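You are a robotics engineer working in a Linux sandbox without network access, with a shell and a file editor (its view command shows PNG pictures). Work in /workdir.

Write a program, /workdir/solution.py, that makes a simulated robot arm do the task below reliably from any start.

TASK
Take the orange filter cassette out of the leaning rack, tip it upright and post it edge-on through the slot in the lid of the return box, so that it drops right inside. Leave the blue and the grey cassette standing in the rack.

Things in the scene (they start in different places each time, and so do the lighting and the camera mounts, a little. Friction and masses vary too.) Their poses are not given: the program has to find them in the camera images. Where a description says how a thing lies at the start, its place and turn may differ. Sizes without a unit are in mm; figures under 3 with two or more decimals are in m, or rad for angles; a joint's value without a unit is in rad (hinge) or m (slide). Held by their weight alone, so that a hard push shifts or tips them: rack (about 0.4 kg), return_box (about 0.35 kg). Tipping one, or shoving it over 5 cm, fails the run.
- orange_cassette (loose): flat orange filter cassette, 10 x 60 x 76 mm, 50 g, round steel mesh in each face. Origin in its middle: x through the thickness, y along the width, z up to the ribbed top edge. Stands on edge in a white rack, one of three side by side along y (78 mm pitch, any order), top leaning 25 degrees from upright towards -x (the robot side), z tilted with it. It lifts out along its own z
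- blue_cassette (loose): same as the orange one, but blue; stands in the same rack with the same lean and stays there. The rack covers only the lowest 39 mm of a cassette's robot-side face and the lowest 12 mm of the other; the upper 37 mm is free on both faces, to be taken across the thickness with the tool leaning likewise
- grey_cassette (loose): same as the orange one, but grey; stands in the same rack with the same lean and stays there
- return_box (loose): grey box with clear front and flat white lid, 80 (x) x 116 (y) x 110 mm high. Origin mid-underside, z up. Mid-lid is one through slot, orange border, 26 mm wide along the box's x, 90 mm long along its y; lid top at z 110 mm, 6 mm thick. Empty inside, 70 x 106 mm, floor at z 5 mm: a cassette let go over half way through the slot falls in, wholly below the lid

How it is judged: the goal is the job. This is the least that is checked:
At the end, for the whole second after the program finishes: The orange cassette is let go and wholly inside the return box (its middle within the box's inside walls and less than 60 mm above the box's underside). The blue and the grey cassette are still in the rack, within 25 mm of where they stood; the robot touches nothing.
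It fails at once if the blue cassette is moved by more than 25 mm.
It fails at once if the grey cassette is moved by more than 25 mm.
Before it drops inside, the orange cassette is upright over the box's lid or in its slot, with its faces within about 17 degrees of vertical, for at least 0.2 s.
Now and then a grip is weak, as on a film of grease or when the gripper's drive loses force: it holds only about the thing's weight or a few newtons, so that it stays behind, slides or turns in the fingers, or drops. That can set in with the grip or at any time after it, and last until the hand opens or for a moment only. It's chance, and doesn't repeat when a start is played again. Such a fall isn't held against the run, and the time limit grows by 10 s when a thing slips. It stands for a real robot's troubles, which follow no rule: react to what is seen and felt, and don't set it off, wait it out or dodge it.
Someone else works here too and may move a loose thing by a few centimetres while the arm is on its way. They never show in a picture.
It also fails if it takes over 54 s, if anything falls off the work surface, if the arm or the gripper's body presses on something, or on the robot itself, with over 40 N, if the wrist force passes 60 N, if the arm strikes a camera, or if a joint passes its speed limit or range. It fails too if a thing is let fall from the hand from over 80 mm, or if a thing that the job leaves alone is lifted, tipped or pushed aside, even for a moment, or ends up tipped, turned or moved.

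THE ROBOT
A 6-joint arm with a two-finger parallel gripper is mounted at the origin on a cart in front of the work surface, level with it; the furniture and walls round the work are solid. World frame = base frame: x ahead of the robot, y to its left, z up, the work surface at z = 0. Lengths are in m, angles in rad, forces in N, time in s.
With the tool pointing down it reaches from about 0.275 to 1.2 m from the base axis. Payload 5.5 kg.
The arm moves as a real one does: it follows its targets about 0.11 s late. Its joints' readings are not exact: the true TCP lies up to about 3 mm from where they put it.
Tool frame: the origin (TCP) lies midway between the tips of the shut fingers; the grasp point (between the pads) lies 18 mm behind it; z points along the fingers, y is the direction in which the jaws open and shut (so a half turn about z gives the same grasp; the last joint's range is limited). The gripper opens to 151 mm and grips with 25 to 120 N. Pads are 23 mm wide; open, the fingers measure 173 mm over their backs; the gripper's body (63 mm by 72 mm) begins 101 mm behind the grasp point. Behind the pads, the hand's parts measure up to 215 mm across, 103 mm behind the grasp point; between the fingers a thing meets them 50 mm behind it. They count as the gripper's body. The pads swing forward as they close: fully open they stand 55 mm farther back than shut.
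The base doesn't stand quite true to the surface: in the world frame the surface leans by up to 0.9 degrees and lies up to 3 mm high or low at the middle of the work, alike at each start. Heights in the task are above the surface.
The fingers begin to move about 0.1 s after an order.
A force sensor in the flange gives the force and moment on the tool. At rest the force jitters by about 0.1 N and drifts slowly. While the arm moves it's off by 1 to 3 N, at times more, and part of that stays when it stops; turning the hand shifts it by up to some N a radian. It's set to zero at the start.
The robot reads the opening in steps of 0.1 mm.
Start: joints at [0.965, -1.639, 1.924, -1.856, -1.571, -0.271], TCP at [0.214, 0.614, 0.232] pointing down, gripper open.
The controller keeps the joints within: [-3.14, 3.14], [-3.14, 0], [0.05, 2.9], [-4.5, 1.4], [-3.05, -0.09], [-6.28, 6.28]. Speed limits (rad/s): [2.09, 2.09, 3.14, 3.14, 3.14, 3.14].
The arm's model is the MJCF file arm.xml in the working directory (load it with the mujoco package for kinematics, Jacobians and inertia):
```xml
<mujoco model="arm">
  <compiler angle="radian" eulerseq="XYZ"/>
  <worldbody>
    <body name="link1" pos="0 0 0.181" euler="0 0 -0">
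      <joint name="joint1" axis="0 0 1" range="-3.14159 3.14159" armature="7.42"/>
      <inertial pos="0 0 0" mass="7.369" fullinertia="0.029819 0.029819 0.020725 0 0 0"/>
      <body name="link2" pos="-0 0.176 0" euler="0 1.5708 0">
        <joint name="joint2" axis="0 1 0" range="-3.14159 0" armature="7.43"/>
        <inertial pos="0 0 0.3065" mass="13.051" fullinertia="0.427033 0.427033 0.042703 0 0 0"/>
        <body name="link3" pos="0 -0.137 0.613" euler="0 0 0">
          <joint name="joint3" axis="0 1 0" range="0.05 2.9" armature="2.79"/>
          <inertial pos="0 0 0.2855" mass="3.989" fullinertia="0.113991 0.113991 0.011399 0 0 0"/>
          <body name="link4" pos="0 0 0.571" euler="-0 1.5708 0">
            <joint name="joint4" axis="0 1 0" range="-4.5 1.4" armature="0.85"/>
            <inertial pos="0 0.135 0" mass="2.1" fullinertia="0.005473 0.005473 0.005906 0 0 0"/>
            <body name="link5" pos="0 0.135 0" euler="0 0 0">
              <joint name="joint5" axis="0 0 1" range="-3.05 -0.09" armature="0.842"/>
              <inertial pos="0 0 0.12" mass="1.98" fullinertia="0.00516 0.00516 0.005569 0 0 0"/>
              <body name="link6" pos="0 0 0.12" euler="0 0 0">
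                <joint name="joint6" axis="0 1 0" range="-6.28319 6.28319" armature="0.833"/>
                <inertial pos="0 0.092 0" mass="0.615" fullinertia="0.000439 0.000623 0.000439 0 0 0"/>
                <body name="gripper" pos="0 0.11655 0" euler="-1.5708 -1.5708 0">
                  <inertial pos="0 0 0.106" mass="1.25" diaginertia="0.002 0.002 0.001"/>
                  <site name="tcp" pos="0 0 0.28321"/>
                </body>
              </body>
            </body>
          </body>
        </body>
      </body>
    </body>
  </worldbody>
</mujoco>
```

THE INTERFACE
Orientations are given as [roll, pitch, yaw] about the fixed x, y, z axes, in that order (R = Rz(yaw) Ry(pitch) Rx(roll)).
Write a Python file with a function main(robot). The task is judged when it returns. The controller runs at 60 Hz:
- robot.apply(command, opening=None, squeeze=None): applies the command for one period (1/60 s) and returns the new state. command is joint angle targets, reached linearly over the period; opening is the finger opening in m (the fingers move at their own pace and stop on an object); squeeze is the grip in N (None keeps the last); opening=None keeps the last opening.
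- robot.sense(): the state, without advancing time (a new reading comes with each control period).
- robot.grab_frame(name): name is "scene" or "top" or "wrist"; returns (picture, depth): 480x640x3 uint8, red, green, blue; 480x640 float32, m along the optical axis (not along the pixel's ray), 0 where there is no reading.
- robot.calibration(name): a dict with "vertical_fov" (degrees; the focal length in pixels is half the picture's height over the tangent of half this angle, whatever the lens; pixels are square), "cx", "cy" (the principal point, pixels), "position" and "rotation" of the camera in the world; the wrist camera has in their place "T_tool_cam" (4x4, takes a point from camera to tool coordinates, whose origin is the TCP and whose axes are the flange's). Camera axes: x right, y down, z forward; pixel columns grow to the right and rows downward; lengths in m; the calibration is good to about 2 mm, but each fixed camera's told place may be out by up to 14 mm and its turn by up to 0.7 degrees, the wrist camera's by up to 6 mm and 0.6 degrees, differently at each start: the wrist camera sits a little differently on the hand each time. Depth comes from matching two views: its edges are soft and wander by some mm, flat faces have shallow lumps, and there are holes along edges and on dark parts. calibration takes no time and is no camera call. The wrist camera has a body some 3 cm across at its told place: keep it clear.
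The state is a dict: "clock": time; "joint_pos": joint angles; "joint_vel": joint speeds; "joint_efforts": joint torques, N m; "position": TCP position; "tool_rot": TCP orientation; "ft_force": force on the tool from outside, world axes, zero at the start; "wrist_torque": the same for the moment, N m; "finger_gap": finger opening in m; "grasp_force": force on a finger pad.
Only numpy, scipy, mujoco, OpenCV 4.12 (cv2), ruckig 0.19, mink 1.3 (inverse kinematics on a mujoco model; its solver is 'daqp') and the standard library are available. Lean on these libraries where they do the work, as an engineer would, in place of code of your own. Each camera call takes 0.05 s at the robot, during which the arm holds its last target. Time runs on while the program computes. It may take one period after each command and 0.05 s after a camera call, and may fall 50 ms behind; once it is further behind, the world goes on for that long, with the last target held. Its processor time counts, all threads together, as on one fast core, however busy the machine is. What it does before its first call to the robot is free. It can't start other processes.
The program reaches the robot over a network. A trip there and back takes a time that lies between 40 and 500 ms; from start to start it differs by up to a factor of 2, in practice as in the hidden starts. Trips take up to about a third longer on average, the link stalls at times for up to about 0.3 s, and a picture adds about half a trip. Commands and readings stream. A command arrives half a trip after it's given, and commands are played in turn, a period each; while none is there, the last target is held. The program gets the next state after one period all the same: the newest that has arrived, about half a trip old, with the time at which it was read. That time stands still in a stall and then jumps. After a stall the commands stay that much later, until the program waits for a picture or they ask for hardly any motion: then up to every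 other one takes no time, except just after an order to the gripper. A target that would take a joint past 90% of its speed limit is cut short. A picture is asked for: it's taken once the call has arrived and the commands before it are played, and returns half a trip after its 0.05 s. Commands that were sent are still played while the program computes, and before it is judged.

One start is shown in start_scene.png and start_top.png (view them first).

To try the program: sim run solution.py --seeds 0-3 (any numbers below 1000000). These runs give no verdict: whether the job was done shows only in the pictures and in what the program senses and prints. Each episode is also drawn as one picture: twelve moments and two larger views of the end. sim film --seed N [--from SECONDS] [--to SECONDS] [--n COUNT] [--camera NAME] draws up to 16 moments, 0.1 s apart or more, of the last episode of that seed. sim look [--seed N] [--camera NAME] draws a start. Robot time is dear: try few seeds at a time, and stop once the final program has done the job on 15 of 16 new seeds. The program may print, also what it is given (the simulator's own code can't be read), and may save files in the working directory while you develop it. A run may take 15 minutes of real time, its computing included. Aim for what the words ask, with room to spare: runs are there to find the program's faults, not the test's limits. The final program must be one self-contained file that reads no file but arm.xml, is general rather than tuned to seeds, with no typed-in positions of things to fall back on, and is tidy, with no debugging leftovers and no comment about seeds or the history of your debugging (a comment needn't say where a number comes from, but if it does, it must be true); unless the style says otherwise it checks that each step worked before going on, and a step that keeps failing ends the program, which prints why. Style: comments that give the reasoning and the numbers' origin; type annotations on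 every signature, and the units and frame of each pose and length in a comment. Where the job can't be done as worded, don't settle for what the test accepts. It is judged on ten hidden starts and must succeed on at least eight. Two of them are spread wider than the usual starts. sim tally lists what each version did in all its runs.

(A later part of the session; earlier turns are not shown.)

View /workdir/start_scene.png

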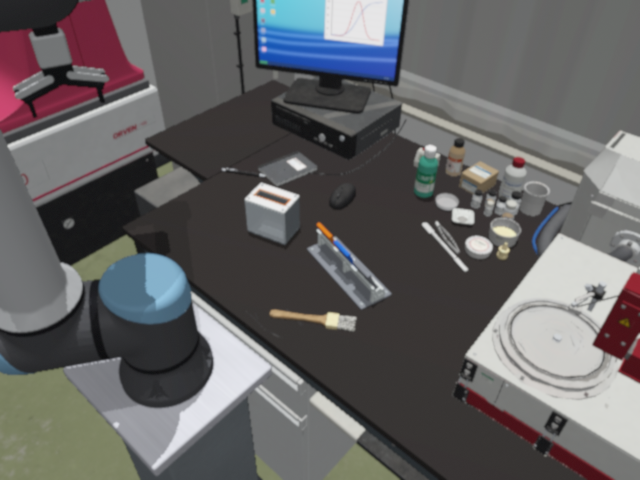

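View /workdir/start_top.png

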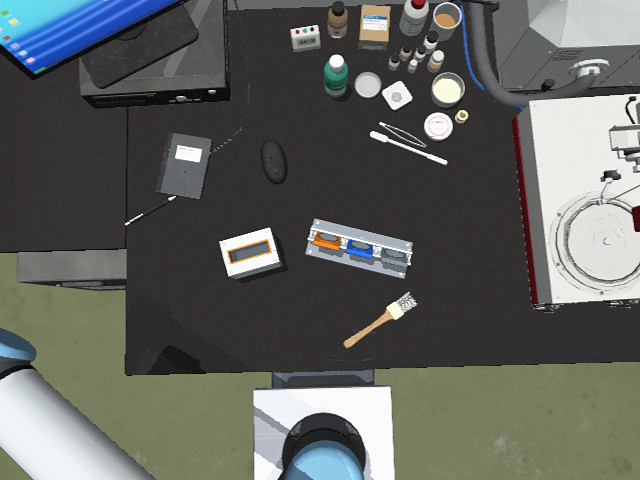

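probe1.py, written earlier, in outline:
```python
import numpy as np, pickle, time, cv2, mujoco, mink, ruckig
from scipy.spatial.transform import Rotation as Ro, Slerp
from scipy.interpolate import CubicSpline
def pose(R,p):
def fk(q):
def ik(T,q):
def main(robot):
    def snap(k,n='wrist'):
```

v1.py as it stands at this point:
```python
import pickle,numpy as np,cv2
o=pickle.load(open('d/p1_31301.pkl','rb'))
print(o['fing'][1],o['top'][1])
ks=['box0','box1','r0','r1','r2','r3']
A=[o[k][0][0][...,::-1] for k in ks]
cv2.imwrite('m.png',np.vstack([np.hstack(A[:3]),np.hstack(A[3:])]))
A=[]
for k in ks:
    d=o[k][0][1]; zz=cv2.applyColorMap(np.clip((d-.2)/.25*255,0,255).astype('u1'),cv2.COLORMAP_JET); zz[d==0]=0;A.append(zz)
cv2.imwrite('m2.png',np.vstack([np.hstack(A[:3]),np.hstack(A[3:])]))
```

```bash
cd /workdir; cat > solution.py <<'E'
"""Post the orange filter cassette through the slot of the return box.

The top camera says roughly where things are. The wrist camera, corrected against the fingers
it sees, then measures the cassette and the lid from close by, again after each move, because
someone may shift them. The grasp is chosen from the cassette's measured pose, so the same steps
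take it from the rack and pick it up again after a slip.

Lengths are in m, angles in rad, forces in N, times in s. A pose is a 4x4 matrix that takes
points of the named thing to the world frame, unless its comment names another frame.
"""
from dataclasses import dataclass
from itertools import product
from typing import Any, Callable, Iterator, Optional, Sequence

import cv2
import mink
import mujoco
import numpy as np
import ruckig
from scipy.interpolate import CubicSpline
from scipy.optimize import least_squares
from scipy.spatial.distance import cdist
from scipy.spatial.transform import Rotation, Slerp

Array = np.ndarray
State = dict[str, Any]
X, Y, Z = np.eye(3)

# From the task's description.
PERIOD = 1 / 60                                  # s
CASSETTE = np.array([0.010, 0.060, 0.076])       # m, along its own x, y, z
LEAN = np.radians(25)                            # rad from upright, in the rack
LID = np.array([0.116, 0.080])                   # m; here the lid's x runs along the slot
SLOT = np.array([0.090, 0.026])                  # m, lid frame
LID_HEIGHT = 0.110                               # m above the work surface
JOINT_LOW = np.array([-3.14, -3.14, 0.05, -4.5, -3.05, -6.28])   # rad
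JOINT_HIGH = np.array([3.14, 0.0, 2.9, 1.4, -0.09, 6.28])        # rad
PAD_HALF_WIDTH = 0.0115                          # m, along the tool's x
SWING_RADIUS = 0.0793    # m; the arc on which a pad falls back 55 mm in opening by 75.5 mm
CORNERS = np.array(list(product((-0.5, 0.5), repeat=3))) * CASSETTE   # m, cassette frame

# Measured with the wrist camera.
LINK_FACE_X = 0.0195     # m, tool frame: the finger links' flat faces that look at the camera
PALM_Z = -0.1380         # m, tool frame: the front edge of the palm
UPPER_ARM_OFFSET = 0.176  # m from the base axis to the plane of the upper arm (arm.xml)

# Chosen.
SQUEEZE = 30.0           # N; 60 times the weight, yet a blocked cassette gives before the wrist
FACE_OPENING = 0.036     # m; 13 mm of room at each face
FACE_DEPTH = 0.022       # m of the 37 free ones between the pads; the other 54 can enter the slot
EDGE_ROOM = 0.008        # m at each side when it is taken by its edges
FLOOR_ROOM = 0.0025      # m under the fingertips then: most of the 10 mm edge is on the pads
STANDOFF = 0.045         # m back along the fingers for the last look before a grasp
PULL_OUT = 0.060         # m along its own z; the rack covers 39 mm
LOOK_HEIGHT = 0.19       # m, TCP over the surface; the box, the tallest thing near, is 110 mm
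CARRY_ROOM = 0.035       # m between cassette and lid; more than it can slide and still be held
HOVER_ROOM = 0.012       # m between cassette and lid for the last look
LID_ROOM = 0.006         # m between fingers and lid on letting go; they are wider than the slot
BUMP_FORCE = 8.0         # N; well above the sensor's 1 to 3 N of error in motion
FAST, SLOW, CREEP = 0.5, 0.12, 0.05   # m/s of the TCP: in the open, near things, into the slot
JOINT_SPEED = 1.4        # rad/s; two thirds of the lowest limit
SETTLE = 0.25            # s; the arm follows 0.11 s late
ATTEMPTS = 6


class Setback(Exception):
    """A step did not work; the message says why."""


# ---------------------------------------------------------------- geometry

def pose(rotation: Array, position: Array) -> Array:
    """Pose from a 3x3 rotation and a position (m), in the frame they are given in."""
    result = np.eye(4)
    result[:3, :3], result[:3, 3] = rotation, position
    return result


def turn(vector: Array) -> Array:
    """3x3 rotation for a rotation vector (rad)."""
    return cv2.Rodrigues(np.asarray(vector, float))[0]


def shifted(frame: Array, offset: Array) -> Array:
    """The pose moved by an offset (m) along the axes of the frame it is given in."""
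    return pose(frame[:3, :3], frame[:3, 3] + offset)


def raised(frame: Array, height: float) -> Array:
    """The pose moved straight up to at least a world height (m)."""
    return shifted(frame, Z * max(0.0, height - frame[2, 3]))


def transform(frame: Array, points: Array) -> Array:
    """Points (m) of a pose's own frame, in the frame the pose is given in."""
    return points @ frame[:3, :3].T + frame[:3, 3]


def axes(y: Array, z: Array) -> Array:
    """3x3 rotation with the given y and z axes (unit vectors at right angles)."""
    return np.column_stack([np.cross(y, z), y, z])


def difference(a: Array, b: Array) -> tuple[float, float]:
    """Distance (m) and angle (rad) between two poses given in one frame."""
    cosine = (np.trace(a[:3, :3].T @ b[:3, :3]) - 1) / 2
    return float(np.linalg.norm(a[:3, 3] - b[:3, 3])), float(np.arccos(np.clip(cosine, -1, 1)))


def thinned(rows: Array, count: int) -> Array:
    """At most `count` rows, evenly spread."""
    return rows[np.linspace(0, len(rows) - 1, min(count, len(rows))).astype(int)]


def pad_setback(gap: float) -> float:
    """How far (m) the fingertips stand behind the TCP at a finger gap (m)."""
    return SWING_RADIUS - np.sqrt(SWING_RADIUS ** 2 - (gap / 2) ** 2)


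def finger_points(gap: float) -> Array:
    """Points (m, tool frame) on the outline of the fingers and their links at a gap (m)."""
    # Rows: distance behind the tip, inner and outer face beyond the pad, half width (m),
    # as the wrist camera sees them.
    sections = [(0.0, 0.0, 0.011, PAD_HALF_WIDTH), (0.012, 0.0, 0.012, PAD_HALF_WIDTH),
                (0.025, 0.0, 0.014, PAD_HALF_WIDTH), (0.045, 0.005, 0.018, PAD_HALF_WIDTH),
                (0.060, 0.005, 0.033, 0.021), (0.080, 0.0, 0.033, 0.021),
                (0.110, -0.005, 0.028, 0.021)]
    return np.array([(across * half, side * (gap / 2 + y), -pad_setback(gap) - back)
                     for back, inner, outer, half in sections
                     for y in np.linspace(inner, outer, 3)
                     for across in (-1, 0, 1) for side in (-1, 1)])


class HeightMap:
    """The highest point seen in each cell of the work surface, grown sideways by a margin."""

    def __init__(self, points: Array, cell: float, margin: float) -> None:
        """Points (m, world); the cell's size and the margin in m."""
        self.cell = cell
        self.origin = points[:, :2].min(axis=0) - 2 * margin
        index = ((points[:, :2] - self.origin) / cell).astype(int)
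        grid = np.full(index.max(axis=0) + int(2 * margin / cell) + 2, -1.0, np.float32)
        np.maximum.at(grid, tuple(index.T), points[:, 2].astype(np.float32))
        size = 2 * round(margin / cell) + 1
        self.grid = cv2.dilate(grid, cv2.getStructuringElement(cv2.MORPH_ELLIPSE, (size, size)))

    def height(self, points: Array) -> Array:
        """World height (m) under each point (m, world); -1 where nothing was seen."""
        index = ((points[:, :2] - self.origin) / self.cell).astype(int)
        return self.grid[tuple(np.clip(index, 0, np.array(self.grid.shape) - 1).T)]

    def room(self, points: Array) -> float:
        """Least height (m) of the points (m, world) over what stands beneath them."""
        return float(np.min(points[:, 2] - self.height(points)))


# ---------------------------------------------------------------- seeing

class View:
    """One colour and depth picture, with the pose of the camera that took it."""

    def __init__(self, picture: Array, depth: Array, lens: dict[str, Any], camera: Array) -> None:
        """Depth in m along the optical axis; `camera` is the camera's pose."""
        self.hsv = cv2.cvtColor(picture, cv2.COLOR_RGB2HSV)
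        self.depth, self.camera = depth, camera
        self.focal = depth.shape[0] / 2 / np.tan(np.radians(lens["vertical_fov"]) / 2)   # pixels
        self.centre = np.array([lens["cx"], lens["cy"]])                                # pixels
        rows, columns = np.indices(depth.shape, np.float32)
        local = np.dstack([(columns - lens["cx"]) / self.focal * depth,
                           (rows - lens["cy"]) / self.focal * depth, depth]).astype(np.float32)
        self.points = cv2.transform(local, camera[:3])                                  # m, world
        self.valid = depth > 0

    def project(self, points: Array) -> Array:
        """Column and row of points (m, world)."""
        local = (points - self.camera[:3, 3]) @ self.camera[:3, :3]
        return local[:, :2] / local[:, 2:] * self.focal + self.centre

    def on_level(self, mask: Array, height: float) -> Array:
        """Where (m, world) the masked pixels' rays cross a world height (m)."""
        eye = self.camera[:3, 3]
        rays = self.points[mask] - eye
        return eye + rays * (height - eye[2]) / rays[:, 2:]

    def near(self, centre: Array, radius: float) -> Array:
        """Mask of the points within a horizontal distance (m) of a centre (m, world)."""
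        dx, dy = self.points[..., 0] - float(centre[0]), self.points[..., 1] - float(centre[1])
        return self.valid & (dx * dx + dy * dy < radius ** 2)

    def solid(self) -> Array:
        """Mask without the points that soft depth edges leave hanging in the air."""
        smooth = cv2.medianBlur(self.depth, 5)
        step = cv2.morphologyEx(smooth, cv2.MORPH_GRADIENT, np.ones((5, 5), np.uint8))
        return self.valid & (step < 0.04 * smooth)

    def orange(self, saturation: int = 170) -> Array:
        """Mask of orange, which turns yellow where it is overexposed. The cassette's saturation
        is about 200 or more; wood and cardboard stay under the default."""
        return cv2.inRange(self.hsv, (5, saturation, 50), (33, 255, 255)) > 0

    def outline(self, cassette: Array, grow: int) -> Array:
        """Mask of where a cassette at this pose shows, grown by some pixels."""
        hull = cv2.convexHull(self.project(transform(cassette, CORNERS)).round().astype(np.int32))
        return grown(cv2.fillConvexPoly(np.zeros(self.depth.shape, np.uint8), hull, 1), grow)


def grown(mask: Array, pixels: int) -> Array:
    """The mask dilated by some pixels, or eroded if their number is negative."""
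    operation = cv2.dilate if pixels > 0 else cv2.erode
    return operation(mask.astype(np.uint8), np.ones((2 * abs(pixels) + 1,) * 2, np.uint8)) > 0


def blobs(mask: Array, least: int) -> Iterator[Array]:
    """The mask's connected parts of at least so many pixels, largest first."""
    _, labels, stats, _ = cv2.connectedComponentsWithStats(mask.astype(np.uint8))
    areas = stats[1:, cv2.CC_STAT_AREA]
    return (labels == index + 1 for index in np.argsort(-areas) if areas[index] >= least)


def rectangle(points: Array) -> tuple[Array, Array, float]:
    """Tightest rectangle round 2D points (m): middle, long and short side, long side's angle."""
    middle, sides, degrees = cv2.minAreaRect(points.astype(np.float32))
    angle = np.radians(degrees) + (np.pi / 2 if sides[1] > sides[0] else 0.0)
    return np.array(middle), np.sort(sides)[::-1], float(angle)


def outside(lid: Array, size: Array, points: Array) -> Array:
    """Horizontal distance (m) of points (m, world) outside a rectangle (m) centred on the lid's
    pose; negative inside."""
    return np.max(np.abs((points - lid[:3, 3]) @ lid[:3, :2]) - size / 2, axis=-1)


def camera_offset(view: View, gap: float) -> Array:
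    """By how much (m, tool frame) the wrist camera is told wrong, from a view of the empty hand
    at a gap (m) whose points are in the tool frame. The camera's small error of turn matters
    little so close to the fingers."""
    points = view.points[view.valid & (view.depth < 0.25)]
    x, y, z = points.T
    pads = y[(z > -0.034) & (z < -0.010) & (np.abs(y) < gap / 2 + 0.02)]
    links = x[(z > -0.125) & (z < -0.075) & (x > LINK_FACE_X - 0.007)]
    if min(np.sum(pads > 0), np.sum(pads < 0), len(links)) < 50:
        raise Setback("the wrist camera does not see the fingers")
    middle = (np.percentile(pads[pads > 0], 20) + np.percentile(pads[pads < 0], 80)) / 2
    link_face = np.median(links)
    palm = z[(np.abs(y - middle) < 0.006) & (z < -0.12) & (x > link_face - 0.008)]
    if len(palm) < 50:
        raise Setback("the wrist camera does not see the palm")
    return np.array([link_face - LINK_FACE_X, middle, np.percentile(palm, 98) - PALM_Z])


def fit_lid(view: View, guess: Array, noise: float = 0.005) -> Array:
    """Pose of the middle of the lid's top, from a guess some cm off; depth noise in m.

    Rays that stop at the lid's height must hit the lid, and rays that go deeper must miss it or
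    pass the slot. Rays that the hand stops say nothing, so a partly hidden lid does no harm."""
    heights = view.points[..., 2]
    region = view.near(guess[:3, 3], 0.16)
    white = region & (view.hsv[..., 1] < 90) & (view.hsv[..., 2] > 90)
    level = white & view.near(guess[:3, 3], 0.08) & (np.abs(heights - guess[2, 3]) < 0.02)
    if level.sum() < 200:
        raise Setback("the lid is not where it was")
    top = float(np.median(heights[level]))
    parts = list(blobs(region & (np.abs(heights - top) < noise), 100))
    parts = [part for part in parts if np.mean(level[part]) > 0.3]
    if not parts:
        raise Setback("the lid is hidden")
    hits = thinned(view.on_level(np.any(parts, axis=0), top), 1500)
    middle = np.append(rectangle(hits[:, :2])[0], top)
    misses = view.on_level(view.valid & (heights < top - 3 * noise), top)
    misses = thinned(misses[np.sum((misses - middle) ** 2, axis=1) < 0.09 ** 2], 2500)

    def placed(x: Array) -> Array:
        """The lid's pose for a shift (m, world x and y) and a turn (rad)."""
        return pose(turn(Z * x[2]) @ guess[:3, :3], middle + [x[0], x[1], 0.0])

    def errors(x: Array) -> Array:
        """How far (m) each ray is on the wrong side of an edge."""
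        lid = placed(x)
        on, off = (np.maximum(outside(lid, LID, p), -outside(lid, SLOT, p)) for p in (hits, misses))
        return np.maximum(np.concatenate([on, -off]) + 0.001, 0.0)

    fit = least_squares(errors, np.zeros(3), x_scale=[0.01, 0.01, 0.2], loss="soft_l1",
                        f_scale=0.003, max_nfev=25)
    if np.mean(fit.fun > noise) > 0.05:
        raise Setback("what stands there does not match the lid")
    return placed(fit.x)


def find_lid(view: View) -> Array:
    """The lid's pose in a top view: a patch of its size and height with orange in it."""
    border = view.orange(saturation=100)
    for patch in blobs(view.valid & (np.abs(view.points[..., 2] - LID_HEIGHT) < 0.022), 300):
        points = view.points[patch]
        middle, sides, angle = rectangle(points[:, :2])
        if np.all(np.abs(sides - LID) < 0.025) and np.sum(grown(patch, 3) & border) > 20:
            guess = pose(turn(Z * angle), np.append(middle, np.median(points[:, 2])))
            return fit_lid(view, guess, noise=0.010)
    raise Setback("the top camera does not see the return box")


def find_cassette(view: View, lid: Array) -> Optional[Array]:
    """Rough position (m, world) of the orange cassette in a top view, if it is outside the box."""
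    mask = view.orange() & view.valid & (np.abs(view.points[..., 2] - 0.07) < 0.11)
    mask[mask] = outside(lid, SLOT, view.on_level(mask, lid[2, 3])) > 0.008   # border and inside
    for patch in blobs(grown(mask, 2), 120):
        if np.sum(patch & mask) >= 40:
            return np.median(view.points[patch & mask], axis=0)
    return None


class Sighting:
    """The orange cassette's pixels in a wrist view, and the poses that explain them."""

    def __init__(self, view: View, centre: Array, radius: float, floor: float = -0.02) -> None:
        """Takes the orange within a radius (m) of a centre (m, world), above a height (m)."""
        mask = view.orange() & ~(view.valid & (view.points[..., 2] < floor))
        mask = grown(grown(mask, -2), 2)   # removes the slot's thin border
        nearby = view.near(centre, radius)
        parts = [p for p in blobs(mask, 40) if np.sum(nearby & p) > 0.5 * np.sum(view.valid & p)]
        self.view = view
        self.mask = np.any(parts, axis=0) if parts else np.zeros_like(mask)
        self.points = thinned(view.points[grown(self.mask, -2) & view.valid], 200)   # m, world
        if len(self.points) < 30:
            raise Setback("the wrist camera does not see the cassette")
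        self.rim = thinned(np.argwhere(self.mask & ~grown(self.mask, -1))[:, ::-1], 150)
        halo = grown(self.mask, 3) & ~grown(self.mask, 2) & view.valid
        self.halo = thinned(np.argwhere(halo)[:, ::-1], 150)
        self.halo_points = view.points[self.halo[:, 1], self.halo[:, 0]]             # m, world
        self.pixel = np.median(view.depth[self.mask & view.valid]) / view.focal      # m

    def errors(self, cassette: Array) -> Array:
        """Misfits (m) of a pose: orange points off its near faces, orange pixels outside its
        outline, and other pixels that would look through it. Hidden parts cost nothing."""
        eye = (self.view.camera[:3, 3] - cassette[:3, 3]) @ cassette[:3, :3]
        seen = np.abs(eye) > CASSETTE / 2
        corners = self.view.project(transform(cassette, CORNERS))
        hull = corners[cv2.convexHull(corners.astype(np.float32), returnPoints=False)[:, 0]]
        edges = np.roll(hull, -1, axis=0) - hull
        normals = edges[:, ::-1] * [1, -1] / np.linalg.norm(edges, axis=1, keepdims=True)

        def before(points: Array) -> Array:
            """Distance (m) of points (m, world) in front of the faces that look at the camera."""
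            local = (points - cassette[:3, 3]) @ cassette[:3, :3]
            return np.max((local * np.sign(eye) - CASSETTE / 2)[:, seen], axis=1)

        def beside(pixels: Array) -> Array:
            """Distance (m at the cassette) of pixels outside the outline."""
            return np.max(pixels @ normals.T - np.sum(hull * normals, axis=1), axis=1) * self.pixel

        # The rim counts from 1 mm inside the outline, so that opposite sides centre the fit.
        through = np.minimum(-beside(self.halo), -before(self.halo_points) - 0.002)
        return np.concatenate([0.5 * before(self.points), np.maximum(beside(self.rim) + 0.001, 0),
                               np.maximum(through, 0)])

    def fit(self, guess: Array, free_axis: Optional[Array] = None) -> tuple[Array, float]:
        """Best pose near a guess and its mean misfit (m). With a free axis (unit, world) the
        cassette may turn only about that one."""
        basis = np.eye(3) if free_axis is None else free_axis[None]

        def placed(x: Array) -> Array:
            """The pose for a shift (m, world) and a turn (rad)."""
            return pose(turn(x[3:] @ basis) @ guess[:3, :3], guess[:3, 3] + x[:3])

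        # The small pull towards the guess settles whatever the picture leaves open.
        scale = np.array([0.01] * 3 + [0.3] * len(basis))
        fit = least_squares(lambda x: np.append(self.errors(placed(x)), 2e-4 * x / scale),
                            np.zeros(len(scale)), x_scale=scale, loss="soft_l1", f_scale=0.001,
                            max_nfev=20, ftol=1e-3)
        return placed(fit.x), float(np.mean(np.abs(fit.fun)))

    def search(self) -> tuple[Array, float]:
        """Best pose without a guess, and its misfit (m): tries the points as a face and as the
        top edge, each both ways round."""
        middle = self.points.mean(axis=0)
        plane = np.linalg.svd(self.points - middle, full_matrices=False)[2]
        normal = plane[2] * np.sign(plane[2] @ (self.view.camera[:3, 3] - middle))
        centre, _, angle = rectangle((self.points - middle) @ plane[:2].T)
        long = np.array([np.cos(angle), np.sin(angle)]) @ plane[:2]
        short, middle = np.cross(normal, long), middle + centre @ plane[:2]
        guesses = [pose(axes(short, long), middle - normal * CASSETTE[0] / 2),
                   pose(axes(long, short), middle - normal * CASSETTE[0] / 2),
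                   pose(axes(long, normal), middle - normal * CASSETTE[2] / 2),
                   pose(axes(normal, long), middle - normal * CASSETTE[1] / 2)]
        return min((self.fit(guess) for guess in guesses), key=lambda result: result[1])


def resting(cassette: Array) -> Optional[Array]:
    """The pose at the exact lean of the rack, or exactly flat, if it is within 6 degrees of that.
    These are known better than a depth picture can tell them."""
    y, z = cassette[:3, 1], cassette[:3, 2]
    if abs(y[2]) > 0.1:
        return None
    y = np.append(y[:2], 0.0) / np.linalg.norm(y[:2])
    ahead = np.cross(y, Z) * np.sign(np.cross(y, Z) @ z)
    for tilt in (LEAN, np.pi / 2, np.pi - LEAN):
        exact = np.sin(tilt) * ahead + np.cos(tilt) * Z
        if exact @ z > np.cos(0.1):
            return pose(axes(y, exact), cassette[:3, 3])
    return None


# ---------------------------------------------------------------- moving

class Arm:
    """Kinematics, smooth motion and the gripper."""

    def __init__(self, robot: Any) -> None:
        self.model = mujoco.MjModel.from_xml_path("arm.xml")
        self.configuration = mink.Configuration(self.model)
        self.task = mink.FrameTask("tcp", "site", position_cost=1.0, orientation_cost=0.3)
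        self.robot = robot
        self.mount = np.array(robot.calibration("wrist")["T_tool_cam"])   # camera, tool frame
        self.home = np.array(robot.sense()["joint_pos"])                  # rad
        self.joints = self.home.copy()                                    # rad, last commanded

    def tool(self, joints: Optional[Array] = None) -> Array:
        """The tool's pose at these joint angles (rad), or at the last commanded ones."""
        self.configuration.update(self.joints if joints is None else joints)
        return self.configuration.get_transform_frame_to_world("tcp", "site").as_matrix()

    def solve(self, tool: Array, start: Array) -> Optional[Array]:
        """Joint angles (rad) near `start` for a tool pose, or None if there are none in range."""
        self.configuration.update(start)
        self.task.set_target(mink.SE3.from_matrix(tool))
        for _ in range(25):
            if np.linalg.norm(self.task.compute_error(self.configuration)) < 5e-5:
                joints = self.configuration.q.copy()
                inside = np.all((joints > JOINT_LOW + 0.1) & (joints < JOINT_HIGH - 0.1))
                return joints if inside else None
            step = mink.solve_ik(self.configuration, [self.task], 1.0, "daqp", 1e-6, limits=[])
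            self.configuration.integrate_inplace(step / max(1.0, np.abs(step).max() / 0.5), 1.0)
        return None

    def posture(self, tool: Array) -> Optional[Array]:
        """Joint angles (rad) for a tool pose with elbow and wrist as at the start, or None."""
        wrist = transform(tool, -0.4 * Z)   # where the last two axes cross (arm.xml)
        radius = np.linalg.norm(wrist[:2])
        if radius < UPPER_ARM_OFFSET + 0.025:   # the first joint would race here
            return None
        start = self.home.copy()
        start[0] = np.arctan2(wrist[1], wrist[0]) - np.arcsin(UPPER_ARM_OFFSET / radius)
        twist = self.tool(start)[:3, :3].T @ tool[:3, :3]
        start[5] += np.arctan2(twist[1, 0] - twist[0, 1], twist[0, 0] + twist[1, 1])
        # The last joint stays within half a turn of the middle of its use, far from its limits.
        start[5] = (start[5] + 1.5 * np.pi) % (2 * np.pi) - 1.5 * np.pi
        return self.solve(tool, start)

    def skeleton(self, joints: Array) -> tuple[Array, Array, Array]:
        """Points (m, world) along the middle of: base and upper arm; forearm and wrist; the
        gripper's body and the camera."""
        tool = self.tool(joints)
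        _, base, shoulder, elbow, wrist1, wrist2, wrist3, flange = self.configuration.data.xpos
        side = self.configuration.data.xmat[2].reshape(3, 3)[:, 1]
        upper = [np.linspace(base * 0, base, 4), np.linspace(shoulder, elbow + 0.137 * side, 9)]
        fore = [np.linspace(elbow, wrist1, 9), np.array([wrist2, wrist3])]
        hand = [np.linspace(flange, transform(tool, -0.14 * Z), 4), (tool @ self.mount)[None, :3, 3]]
        return np.vstack(upper), np.vstack(fore), np.vstack(hand)

    def clear(self, joints: Array, room: HeightMap) -> bool:
        """Whether the arm, without its fingers, keeps off itself and the room."""
        upper, fore, hand = self.skeleton(joints)
        # The links are up to about 75 mm in radius, the wrist 60 mm and the gripper's body 45 mm.
        if cdist(np.vstack([fore[-2:], hand]), upper).min() < 0.15:
            return False
        if cdist(hand, fore[:-2]).min() < 0.12:
            return False
        ring = np.array([X, -X, Y, -Y, -Z])
        return min(room.room((fore[:, None] + 0.06 * ring).reshape(-1, 3)),
                   room.room((hand[:, None] + 0.04 * ring).reshape(-1, 3))) > 0.0

    def timed(self, path: Array, speed: float) -> Array:
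        """Joint targets (rad), one a period, from rest to rest along a path of joint angles, with
        the TCP no faster than `speed` (m/s)."""
        knots = np.linspace(0, 1, len(path))
        spline = CubicSpline(knots, path)
        tcp = np.array([self.tool(joints)[:3, 3] for joints in path])
        length = max(np.linalg.norm(np.diff(tcp, axis=0), axis=1).max() * (len(path) - 1), 1e-4)
        sweep = max(np.abs(spline(knots, 1)).max(), 1e-4)
        limits = ruckig.InputParameter(1)
        limits.target_position = [1.0]
        limits.max_velocity = [min(speed / length, JOINT_SPEED / sweep)]
        # 1.2 m/s2 adds an eighth to the cassette's weight; it is built up in an eighth of a second.
        acceleration = min(1.2 / length, 3.5 / sweep)
        limits.max_acceleration, limits.max_jerk = [acceleration], [8 * acceleration]
        profile = ruckig.Trajectory(1)
        ruckig.Ruckig(1).calculate(limits, profile)
        times = np.append(np.arange(0, profile.duration, PERIOD), profile.duration)
        return spline([profile.at_time(time)[0][0] for time in times])

    def line(self, start: Array, goal: Array, speed: float) -> Array:
        """Joint targets (rad) for a straight move from joint angles to a tool pose."""
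        first = self.tool(start)
        distance, angle = difference(first, goal)
        shares = np.linspace(0, 1, 3 + int(distance / 0.015 + angle / 0.1))[1:]
        rotations = Slerp([0, 1], Rotation.from_matrix([first[:3, :3], goal[:3, :3]]))(shares)
        path = [start]
        for share, rotation in zip(shares, rotations.as_matrix()):
            position = (1 - share) * first[:3, 3] + share * goal[:3, 3]
            joints = self.solve(pose(rotation, position), path[-1])
            if joints is None:
                raise Setback("a straight move leaves the arm's reach")
            path.append(joints)
        return self.timed(np.array(path), speed)

    def play(self, legs: Sequence[Array], watch: Optional[Callable[[State], None]] = None) -> None:
        """Runs the legs (joint targets, rad) and lets the arm settle. Each leg begins during the
        last 0.2 s of the one before, which rounds the corner within its last 10 mm.
        `watch` sees every state and may stop the move by raising a Setback."""
        targets = legs[0]
        for leg in legs[1:]:
            overlap = min(round(0.2 / PERIOD), len(targets), len(leg))
            targets = np.vstack([targets[:-overlap], targets[-overlap:] + leg[:overlap] - leg[0],
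                                 leg[overlap:]])
        targets = np.vstack([targets, np.tile(targets[-1], (round(SETTLE / PERIOD), 1))])
        for joints in targets:
            step, self.joints = joints - self.joints, joints
            state = self.robot.apply(joints)
            try:
                if watch:
                    watch(state)
            except Setback:
                self.brake(step)
                raise

    def brake(self, step: Array) -> None:
        """Comes to rest from a joint step (rad a period), at about 6 rad/s2."""
        for share in np.linspace(1, 0, 2 + int(np.abs(step).max() / PERIOD ** 2 / 6))[1:]:
            self.joints = self.joints + share * step
            self.robot.apply(self.joints)

    def move(self, goal: Array, speed: float,
             watch: Optional[Callable[[State], None]] = None) -> None:
        """Moves straight to a tool pose at a speed (m/s)."""
        self.play([self.line(self.joints, goal, speed)], watch)

    def bump_watch(self) -> Callable[[State], None]:
        """A watch that objects when the force on the tool changes from what it is now."""
        before = np.array(self.robot.sense()["ft_force"])

        def watch(state: State) -> None:
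            if np.linalg.norm(state["ft_force"] - before) > BUMP_FORCE:
                raise Setback("the hand bumped into something")
        return watch

    def fingers(self, opening: float, wait: bool = True) -> State:
        """Orders an opening (m); by default waits until the fingers are there or grip."""
        state = self.robot.apply(self.joints, opening=opening, squeeze=SQUEEZE)
        first = last = state["finger_gap"]
        since = state["clock"]
        for _ in range(round(3.0 / PERIOD) if wait else 0):
            state = self.robot.apply(self.joints)
            gap = state["finger_gap"]
            if abs(gap - last) > 3e-4:
                last, since = gap, state["clock"]
            stopped = abs(gap - first) > 0.002 and state["clock"] - since > 0.15
            if stopped or abs(gap - opening) < 0.001:
                break
        return state

    def view(self, name: str) -> View:
        """A picture from the named camera, with the arm at rest."""
        picture, depth = self.robot.grab_frame(name)
        lens = self.robot.calibration(name)
        if name == "wrist":
            return View(picture, depth, lens, self.tool() @ self.mount)
        rotation = Rotation.from_euler("xyz", lens["rotation"]).as_matrix()
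        return View(picture, depth, lens, pose(rotation, lens["position"]))

    def calibrate(self) -> View:
        """Corrects the wrist camera's place from a picture of the hand, and returns that view."""
        picture, depth = self.robot.grab_frame("wrist")
        lens = self.robot.calibration("wrist")
        told = np.array(lens["T_tool_cam"])
        offset = camera_offset(View(picture, depth, lens, told), self.robot.sense()["finger_gap"])
        print(f"wrist camera corrected by {np.round(-1000 * offset, 1)} mm")
        self.mount = shifted(told, -np.clip(offset, -0.008, 0.008))   # it is told to 6 + 2 mm
        return View(picture, depth, lens, self.tool() @ self.mount)


# ---------------------------------------------------------------- the job

@dataclass
class Grasp:
    tool: Array        # the tool's pose in the cassette's frame
    width: float       # m between the pads when they hold it
    opening: float     # m between the pads on the way in
    postable: bool     # False: good only for laying the cassette down somewhere freer
    cost: float        # the cheapest grasp that works is taken


def face_grasps() -> Iterator[Grasp]:
    """Grasps across the thickness, over each edge. Swinging the hand a little about the jaws'
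    axis gives the arm another way to reach a rack that stands close to its base."""
    for axis, end, jaw, swing in product((2, 1), (1, -1), (X, -X), (0.0, 0.3, -0.3)):
        inward = -end * np.eye(3)[axis]
        tip = inward * (FACE_DEPTH - CASSETTE[axis] / 2)
        tool = pose(axes(jaw, turn(X * swing) @ inward), tip)
        yield Grasp(tool, CASSETTE[0], FACE_OPENING, True, 4 * abs(swing) + 3 * (axis == 1))


def edge_grasps(up: Array) -> Iterator[Grasp]:
    """Grasps of a cassette that lies with the face `up` (unit, cassette frame) on top.

    Taken across its width near one end, with the hand leaning about 45 degrees over that end, it
    hangs upright once the hand leans as far the other way. Taken from straight above, it can
    only be moved."""
    floor = up * (FLOOR_ROOM - CASSETTE[0] / 2)
    for end, jaw, lean in product((1, -1), (Y, -Y), np.radians([45, 35, 55])):
        along = -np.cos(lean) * up - np.sin(lean) * end * Z
        across = np.sin(lean) * up - np.cos(lean) * end * Z
        # The pads' lowest corner is 9 mm from the end, which leaves about 45 mm for the slot.
        corner = floor + end * Z * (CASSETTE[2] / 2 - 0.009)
        tip = corner + PAD_HALF_WIDTH * across + pad_setback(CASSETTE[1]) * along
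        tool = pose(axes(jaw, along), tip)
        camera_below = tool[:3, 0] @ up < 0
        yield Grasp(tool, CASSETTE[1], CASSETTE[1] + 2 * EDGE_ROOM, True,
                    5 + 6 * abs(lean - np.pi / 4) + 2 * camera_below)
    for axis, side, share in product((1, 2), (1, -1), (0.0, 0.25, -0.25)):
        width = CASSETTE[axis]
        tip = floor - up * pad_setback(width) + share * (CASSETTE * np.eye(3))[3 - axis]
        tool = pose(axes(side * np.eye(3)[axis], -up), tip)
        yield Grasp(tool, width, width + 2 * EDGE_ROOM, False, 20 + 8 * abs(share))


class Job:
    """The steps of the task and what has been learnt of the scene."""

    def __init__(self, robot: Any) -> None:
        self.arm = Arm(robot)
        self.robot = robot
        self.calibrated = False
        self.room: Optional[HeightMap] = None   # from the fixed cameras
        self.lid = np.eye(4)                    # pose of the middle of the lid's top
        self.spot: Optional[Array] = None       # m, world: where to look for the cassette
        self.grasp: Optional[Grasp] = None      # set while the cassette is in the hand
        self.held = np.eye(4)                   # the cassette's pose in the tool frame

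    def say(self, text: str) -> None:
        print(f"{self.robot.sense()['clock']:5.1f} s  {text}")

    # ---- travelling

    def travel(self, goal: Array, legs: Sequence[Array] = (), height: float = LOOK_HEIGHT) -> None:
        """After the given legs (joint targets, rad), goes up to a TCP height (m, world), over,
        and down to a tool pose; higher if something is in the way."""
        arm = self.arm
        start = legs[-1][-1] if legs else arm.joints
        load = finger_points(self.robot.sense()["finger_gap"])
        if self.grasp:
            load = np.vstack([load, transform(self.held, CORNERS)])
        for level in height + np.array([0.0, 0.05, 0.12]):
            rise = arm.line(start, raised(arm.tool(start), level), FAST)
            above = arm.posture(raised(goal, level))
            if above is None:
                continue
            path = np.linspace(rise[-1], above, 16)
            if all(arm.clear(q, self.room) and self.room.room(transform(arm.tool(q), load)) > 0.005
                   for q in path[1:]):
                way = [*legs, rise, arm.timed(path, FAST), arm.line(above, goal, FAST)]
                arm.play(way, self.check_grip)
                return
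        raise Setback("no free way for the arm")

    def reachable(self, *tools: Array) -> Optional[Array]:
        """Joint angles (rad) for the first tool pose, if the arm can take all of them."""
        postures = []
        for tool in tools:
            postures.append(self.arm.posture(tool))
            if postures[-1] is None or not self.arm.clear(postures[-1], self.room):
                return None
        return postures[0]

    def look_down(self, spot: Array, yaw: float = np.pi / 2) -> View:
        """A wrist view from straight above a spot (m, world), with the camera on the side of the
        hand that the yaw (rad, world) points to if the arm can do that."""
        for angle in yaw + np.array([0.0, 0.5, -0.5, 1.0]) * np.pi:
            rotation = turn(Z * angle) @ axes(-Y, -Z)
            place = spot - rotation @ self.arm.mount[:3, 3]
            tool = pose(rotation, np.append(place[:2], LOOK_HEIGHT))
            if self.reachable(tool) is not None:
                self.travel(tool)
                view = self.arm.view("wrist") if self.calibrated else self.arm.calibrate()
                self.calibrated = True
                return view
        raise Setback("the arm cannot get above the spot")

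    # ---- finding

    def survey(self) -> None:
        """Finds the box and the cassette, and maps the room, with the arm out of the way."""
        if self.room is not None:
            self.travel(self.arm.tool(self.arm.home))
        self.arm.fingers(FACE_OPENING, wait=False)
        top, scene = self.levelled("top"), self.levelled("scene")
        self.lid = find_lid(top)
        self.spot = find_cassette(top, self.lid)
        points = np.vstack([view.points[::2, ::2][view.solid()[::2, ::2]] for view in (top, scene)])
        points = points[(points[:, 2] > -0.03) & (np.linalg.norm(points, axis=1) < 1.4)]
        own = np.vstack([*self.arm.skeleton(self.arm.joints), self.arm.tool()[None, :3, 3]])
        foreign = points[:, 2] < 0.12
        foreign[~foreign] = cdist(points[~foreign], own).min(axis=1) > 0.16
        self.room = HeightMap(points[foreign], cell=0.01, margin=0.02)
        self.say(f"box at {self.lid[:3, 3].round(3)}, cassette at "
                 f"{None if self.spot is None else self.spot.round(3)}")

    def levelled(self, name: str) -> View:
        """A fixed camera's view, moved up or down so that the work surface is at z = 0."""
        view = self.arm.view(name)
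        heights = view.points[..., 2][view.near(np.zeros(3), 0.7)]
        error = float(np.median(heights[np.abs(heights) < 0.04]))
        view.points[..., 2] -= error
        view.camera[2, 3] -= error
        return view

    def inspect(self) -> tuple[Array, HeightMap]:
        """The cassette's pose and a fine map of what stands round it, seen from above."""
        spot, self.spot = self.spot, None
        for _ in range(2):
            view = self.look_down(spot)
            sighting = Sighting(view, spot, 0.11)
            cassette, misfit = sighting.search()
            if resting(cassette) is not None:
                cassette, misfit = sighting.fit(resting(cassette), Z)
            off_centre = np.linalg.norm((cassette[:3, 3] - spot)[:2])
            spot = cassette[:3, 3]
            if off_centre < 0.05 and misfit < 0.001:
                break
        self.say(f"cassette at {spot.round(3)}, faces "
                 f"{np.degrees(np.arcsin(abs(cassette[2, 0]))):.0f} degrees from vertical, "
                 f"misfit {1000 * misfit:.2f} mm")
        if misfit > 0.002:
            raise Setback("the orange patch does not match the cassette")
        self.spot = spot
        support = transform(cassette, CORNERS)[:, 2].min()
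        others = view.near(spot, 0.2) & view.solid() & ~view.outline(cassette, 4)
        points = view.points[others & (view.points[..., 2] < LID_HEIGHT + 0.03)]
        points[points[:, 2] < support + 0.005, 2] = support   # the lumps in flat depth
        return cassette, HeightMap(points, cell=0.002, margin=0.004)

    # ---- taking

    def choose_grasp(self, cassette: Array, nearby: HeightMap) -> Grasp:
        """The cheapest grasp that has room, that the arm reaches and from which it can post."""
        grasps = list(face_grasps())
        if abs(cassette[2, 0]) > 0.7:
            grasps += edge_grasps(X * np.sign(cassette[2, 0]))
        for grasp in grasps:   # steep hands first, and the camera on the side it starts on
            tool = cassette @ grasp.tool
            grasp.cost += tool[2, 2] - 0.3 * tool[1, 0]
        for grasp in sorted(grasps, key=lambda candidate: candidate.cost):
            tool = cassette @ grasp.tool
            if tool[2, 2] > -0.5:
                continue
            swept = np.vstack([finger_points(grasp.width)] + [
                finger_points(grasp.opening) - back * Z for back in np.arange(0, STANDOFF, 0.008)])
            if nearby.room(transform(tool, swept)) < 0.001:
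                continue
            if self.reachable(tool, shifted(tool, -PULL_OUT * tool[:3, 2])) is None:
                continue
            if not grasp.postable or self.hanging(np.linalg.inv(grasp.tool)) is not None:
                return grasp
        raise Setback("there is no room to grasp the cassette where it is")

    def take(self) -> None:
        """Closes the fingers on the cassette."""
        arm = self.arm
        cassette, nearby = self.inspect()
        grasp = self.choose_grasp(cassette, nearby)
        arm.fingers(grasp.opening, wait=False)
        standoff = grasp.tool @ pose(np.eye(3), -STANDOFF * Z)   # cassette frame
        self.travel(cassette @ standoff)
        for _ in range(3):
            seen, misfit = Sighting(arm.view("wrist"), cassette[:3, 3], 0.08).fit(cassette, Z)
            distance, angle = difference(seen, cassette)
            self.say(f"last look: {1000 * distance:.1f} mm and {np.degrees(angle):.1f} degrees "
                     f"off, misfit {1000 * misfit:.2f} mm")
            if misfit > 0.002 or distance > 0.02:
                raise Setback("the cassette is not as it was")
            cassette = seen
            if distance < 0.005 and angle < 0.07:
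                break
            arm.move(cassette @ standoff, SLOW)
        else:
            raise Setback("the cassette does not keep still")
        tool = cassette @ grasp.tool
        try:
            arm.move(tool, SLOW, arm.bump_watch())
            state = arm.fingers(0.0)
            self.say(f"gap {1000 * state['finger_gap']:.1f} mm, grip {state['grasp_force']:.0f} N")
            if abs(state["finger_gap"] - grasp.width) > 0.004:
                raise Setback("the fingers did not close on the cassette")
            if state["grasp_force"] < SQUEEZE / 2:
                raise Setback("the grip is weak")
        except Setback:
            arm.fingers(grasp.opening)
            arm.move(cassette @ standoff, SLOW)
            raise
        self.grasp, self.held = grasp, np.linalg.inv(grasp.tool)

    def check_grip(self, state: State) -> None:
        """Objects when the fingers have closed on nothing where the cassette was."""
        if self.grasp and state["finger_gap"] < self.grasp.width - 0.005:
            self.grasp = None
            raise Setback("the cassette slipped out of the fingers")

    def lift_leg(self) -> Array:
        """Joint targets (rad) that free the cassette: along the fingers, or up if it lies."""
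        tool = self.arm.tool()
        way = Z
        if self.grasp.width == CASSETTE[0]:
            edges = (tool @ self.held)[:3, 1:3].T
            way = max([*edges, *-edges], key=lambda edge: -edge @ tool[:3, 2])
        return self.arm.line(self.arm.joints, shifted(tool, PULL_OUT * way), SLOW)

    def measure_held(self, view: View, floor: float) -> float:
        """Updates the cassette's pose in the hand from the orange above a world height (m), and
        returns by how much (m) its corners have moved. The pads let it slide and turn only in
        their own plane."""
        self.check_grip(self.robot.sense())
        tool = self.arm.tool()
        expected, jaws = tool @ self.held, tool[:3, 1]
        sighting = Sighting(view, expected[:3, 3], 0.07, floor)
        cassette, misfit = sighting.fit(expected, jaws)
        if misfit > 0.0007:
            turned = [pose(turn(jaws * angle) @ expected[:3, :3], expected[:3, 3])
                      for angle in (-0.5, 0.5)]
            cassette, misfit = min([(cassette, misfit), *(sighting.fit(t, jaws) for t in turned)],
                                   key=lambda result: result[1])
        held = np.linalg.inv(tool) @ cassette
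        held[1, 3] = 0.0   # the fingers centre it
        moved = np.linalg.norm(transform(held, CORNERS) - transform(self.held, CORNERS), axis=1)
        self.say(f"in the hand: moved {1000 * moved.max():.1f} mm, misfit {1000 * misfit:.2f} mm")
        if misfit > 0.002:
            raise Setback("cannot tell how the cassette sits in the hand")
        self.held = held
        return float(moved.max())

    # ---- posting

    def over_slot(self, held: Array, side: int, room: float) -> Array:
        """Tool pose that hangs the cassette (`held`: its pose in the tool frame) upright over the
        middle of the slot, `room` (m) above the lid. `side` (+1 or -1) picks the half turn."""
        axis = 2 if abs(held[2, 2]) > 0.5 else 1   # the cassette's axis that points down
        down = held[:3, axis] * np.sign(held[2, axis])
        rotation = axes(side * self.lid[:3, 1], -Z) @ axes(held[:3, 0], down).T
        middle = self.lid[:3, 3] + Z * (room + CASSETTE[axis] / 2)
        return pose(rotation, middle - rotation @ held[:3, 3])

    def hanging(self, held: Array) -> Optional[int]:
        """The half turn over the slot that the arm reaches with the least motion, or None."""
        options = []
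        for side in (1, -1):
            joints = self.reachable(*(self.over_slot(held, side, r) for r in (CARRY_ROOM, -0.04)))
            if joints is not None:
                options.append((np.abs(joints - self.arm.joints).max(), side))
        return min(options)[1] if options else None

    def post(self) -> None:
        """Lifts the cassette, carries it to the slot, lowers it in and lets go."""
        arm = self.arm
        arm.play([self.lift_leg()], self.check_grip)
        self.measure_held(arm.view("wrist"), -0.02)
        self.spot = None
        side = self.hanging(self.held)
        if side is None:
            raise Setback("the arm cannot hang the cassette over the slot")
        goal = self.over_slot(self.held, side, CARRY_ROOM)
        self.travel(goal, height=goal[2, 3])
        for _ in range(5):
            view = arm.view("wrist")
            self.lid = fit_lid(view, self.lid)
            self.measure_held(view, self.lid[2, 3] + 0.004)
            goal = self.over_slot(self.held, side, HOVER_ROOM)
            distance, angle = difference(goal, arm.tool())
            self.say(f"slot: {1000 * distance:.1f} mm and {np.degrees(angle):.1f} degrees off")
            if distance < 0.004 and angle < 0.06:
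                break
            arm.move(goal, SLOW, self.check_grip)
        else:
            raise Setback("the cassette does not settle over the slot")
        fingertips = transform(goal, finger_points(self.grasp.width))[:, 2].min()
        drop = fingertips - self.lid[2, 3] - LID_ROOM
        try:
            arm.play([arm.line(arm.joints, goal, SLOW)] , self.check_grip) if False else None
            arm.move(shifted(goal, -drop * Z), CREEP, arm.bump_watch())
        except Setback:
            arm.move(goal, SLOW)
            raise
        self.say(f"letting go {1000 * (drop - HOVER_ROOM):.0f} mm into the slot")
        self.release()

    def release(self) -> None:
        """Opens the fingers and checks that they did."""
        if self.arm.fingers(self.grasp.opening)["finger_gap"] < self.grasp.width + 0.005:
            raise Setback("the fingers did not open")
        self.grasp = None

    def lay_down(self) -> None:
        """Moves a cassette that lies hemmed in to the freest spot near, turned across the line to
        the base so that the leaning hand reaches either end."""
        arm = self.arm
        flat = arm.tool() @ self.held
        steps = np.arange(-0.3, 0.3, 0.02)
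        spots = flat[:3, 3] * [1, 1, 0] + np.array(list(product(steps, steps, [0.0])))
        spots = spots[np.abs(np.linalg.norm(spots, axis=1) - 0.5) < 0.15]   # easy reach
        best, best_cost = None, np.inf
        for spot in spots:
            along = np.cross(Z, spot) / np.linalg.norm(spot)
            patch = self.room.height(spot + np.mgrid[-4:5, -4:5, :1].reshape(3, -1).T * 0.012)
            cost = np.linalg.norm(spot - flat[:3, 3])
            if np.abs(patch).max() < 0.012 and cost < best_cost:
                best, best_cost = (spot, along), cost
        if best is None:
            raise Setback("there is no free spot to lay the cassette down")
        spot, along = best
        along = along * np.sign(along @ flat[:3, 2])
        up = Z * np.sign(flat[2, 0])
        goal = pose(axes(np.cross(along, up), along), spot) @ np.linalg.inv(self.held)
        self.travel(shifted(goal, 0.08 * Z), [self.lift_leg()])
        view = arm.view("wrist")
        heights = view.points[..., 2][view.near(spot, 0.08)]
        surface = np.median(heights[heights < 0.02])
        arm.move(shifted(goal, Z * (surface + CASSETTE[0] / 2 + 0.003)), SLOW, arm.bump_watch())
        self.release()
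        self.spot = spot

    def posted(self) -> bool:
        """Whether the cassette shows through the slot, with nothing of it above the lid."""
        self.arm.fingers(FACE_OPENING, wait=False)
        along = self.lid[:3, 0] * np.sign(self.lid[1, 0])
        view = self.look_down(self.lid[:3, 3], np.arctan2(along[1], along[0]))
        self.lid = fit_lid(view, self.lid)
        points = view.points[grown(view.orange(), -2) & view.valid]
        heights = points[outside(self.lid, LID, points) < 0, 2] - self.lid[2, 3]
        return np.sum(heights < -0.015) > 20 and np.sum(heights > 0.005) < 20

    def advance(self) -> bool:
        """Does what the state of things calls for; True once the cassette is seen in the box."""
        if self.grasp is None:
            if self.spot is None:
                self.survey()
            if self.spot is None:
                if self.posted():
                    return True
                raise Setback("the cassette is nowhere to be seen")
            self.take()
        if not self.grasp.postable:
            self.lay_down()
            return False
        self.post()
        if not self.posted():
            raise Setback("the cassette does not show inside the box")
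        return True


def main(robot: Any) -> None:
    job = Job(robot)
    reason = "the cassette was never free to be posted"
    for _ in range(ATTEMPTS):
        try:
            if job.advance():
                job.say("done: the orange cassette is in the return box")
                return
        except Setback as setback:
            reason = str(setback)
            job.say(f"setback: {reason}")
    job.say(f"giving up after {ATTEMPTS} attempts: {reason}")
E
sed -i '/if False else None/d' solution.py
cat > t0.py <<'E'
import pickle,numpy as np,cv2,time
from solution import *
from probe1 import fk
np.set_printoptions(precision=4,suppress=True,linewidth=150)
o=pickle.load(open('d/p1_31301.pkl','rb')); p=pickle.load(open('d/p0.pkl','rb'))
c=o['fing'][1];Xc=c['T_tool_cam']
print(camera_offset(View(*p['w2'],c,Xc),.03))
for k in ['fing','box0','r0','r1','r2']: off=camera_offset(View(*o[k][0],c,Xc),.04);print(off)
Xc=shifted(Xc,-off)
V={k:View(*o[k][0],c,fk(o[k][3])@Xc) for k in ['box0','box1','r0','r1','r2','r3']}
for fr,ct in (p['top'],o['top'][:2]):
    t=time.time();top=View(*fr,ct,pose(Rotation.from_euler('xyz',ct['rotation']).as_matrix(),ct['position']));lid=find_lid(top);print(lid[:3,3],lid[:2,0],find_cassette(top,lid),time.time()-t)
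for k in('box0','box1'):
    t=time.time();l=fit_lid(V[k],lid);print(l[:3,3],l[:2,0],time.time()-t)
sp=find_cassette(top,lid)
for k in('box0','r0','r1','r2','r3'):
    t=time.time();s=Sighting(V[k],sp,.11);T,m=s.search();print(k,T[:3,3],T[:3,2],T[:3,1],m*1e3,time.time()-t)
    r=resting(T)
    if r is not None:T,m=s.fit(r,Z);print('   ',T[:3,3],T[:3,2],T[:3,1],m*1e3)
E
python t0.py
```

```text
[-0.0018 -0.0031 -0.0004]
[ 0.0009  0.0003 -0.0016]
[ 0.0008  0.0003 -0.0016]
[ 0.0009  0.0002 -0.002 ]
[ 0.0009  0.0003 -0.0016]
[ 0.0009  0.0003 -0.0016]
[0.359  0.2179 0.1031] [0.3194 0.9476] [ 0.4302 -0.0351  0.0661] 0.04108762741088867
[0.4376 0.2842 0.1184] [0.6503 0.7597] [ 0.5132 -0.2502  0.0832] 0.025318384170532227
[0.4269 0.3211 0.1137] [0.6545 0.7561] 0.020247697830200195
[0.4265 0.3213 0.1139] [0.6466 0.7628] 0.021931886672973633
box0 [ 0.5147 -0.2445  0.0584] [-0.4008 -0.1635  0.9015] [-0.2862  0.957   0.0464] 0.21317352494463065 0.04525160789489746
    [ 0.5146 -0.2445  0.0583] [-0.4057 -0.1184  0.9063] [-0.2802  0.9599  0.    ] 0.21136562756469376
r0 [ 0.5186 -0.2492  0.0614] [ 0.4055 -0.2623 -0.8756] [-0.1396  0.9289 -0.343 ] 0.49739677841808366 0.03314828872680664
r1 [ 0.5212 -0.243   0.057 ] [ 0.4293  0.1277 -0.8941] [ 0.2659 -0.9639 -0.01  ] 0.14089046972057417 0.034516096115112305
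    [ 0.5205 -0.2431  0.0566] [ 0.4071  0.1134 -0.9063] [ 0.2684 -0.9633  0.    ] 0.14703885454991203
r2 [ 0.5194 -0.2517  0.0631] [-0.2777  0.9607  0.0021] [-0.4312 -0.1266  0.8933] 0.22315089663734666 0.047890663146972656
r3 [ 0.5205 -0.244   0.0562] [ 0.4274  0.1316 -0.8944] [-0.2911  0.9567  0.0017] 0.13960790399362275 0.05134224891662598
    [ 0.5206 -0.2441  0.0562] [ 0.4057  0.1183 -0.9063] [-0.28  0.96  0.  ] 0.22215002333707357
```

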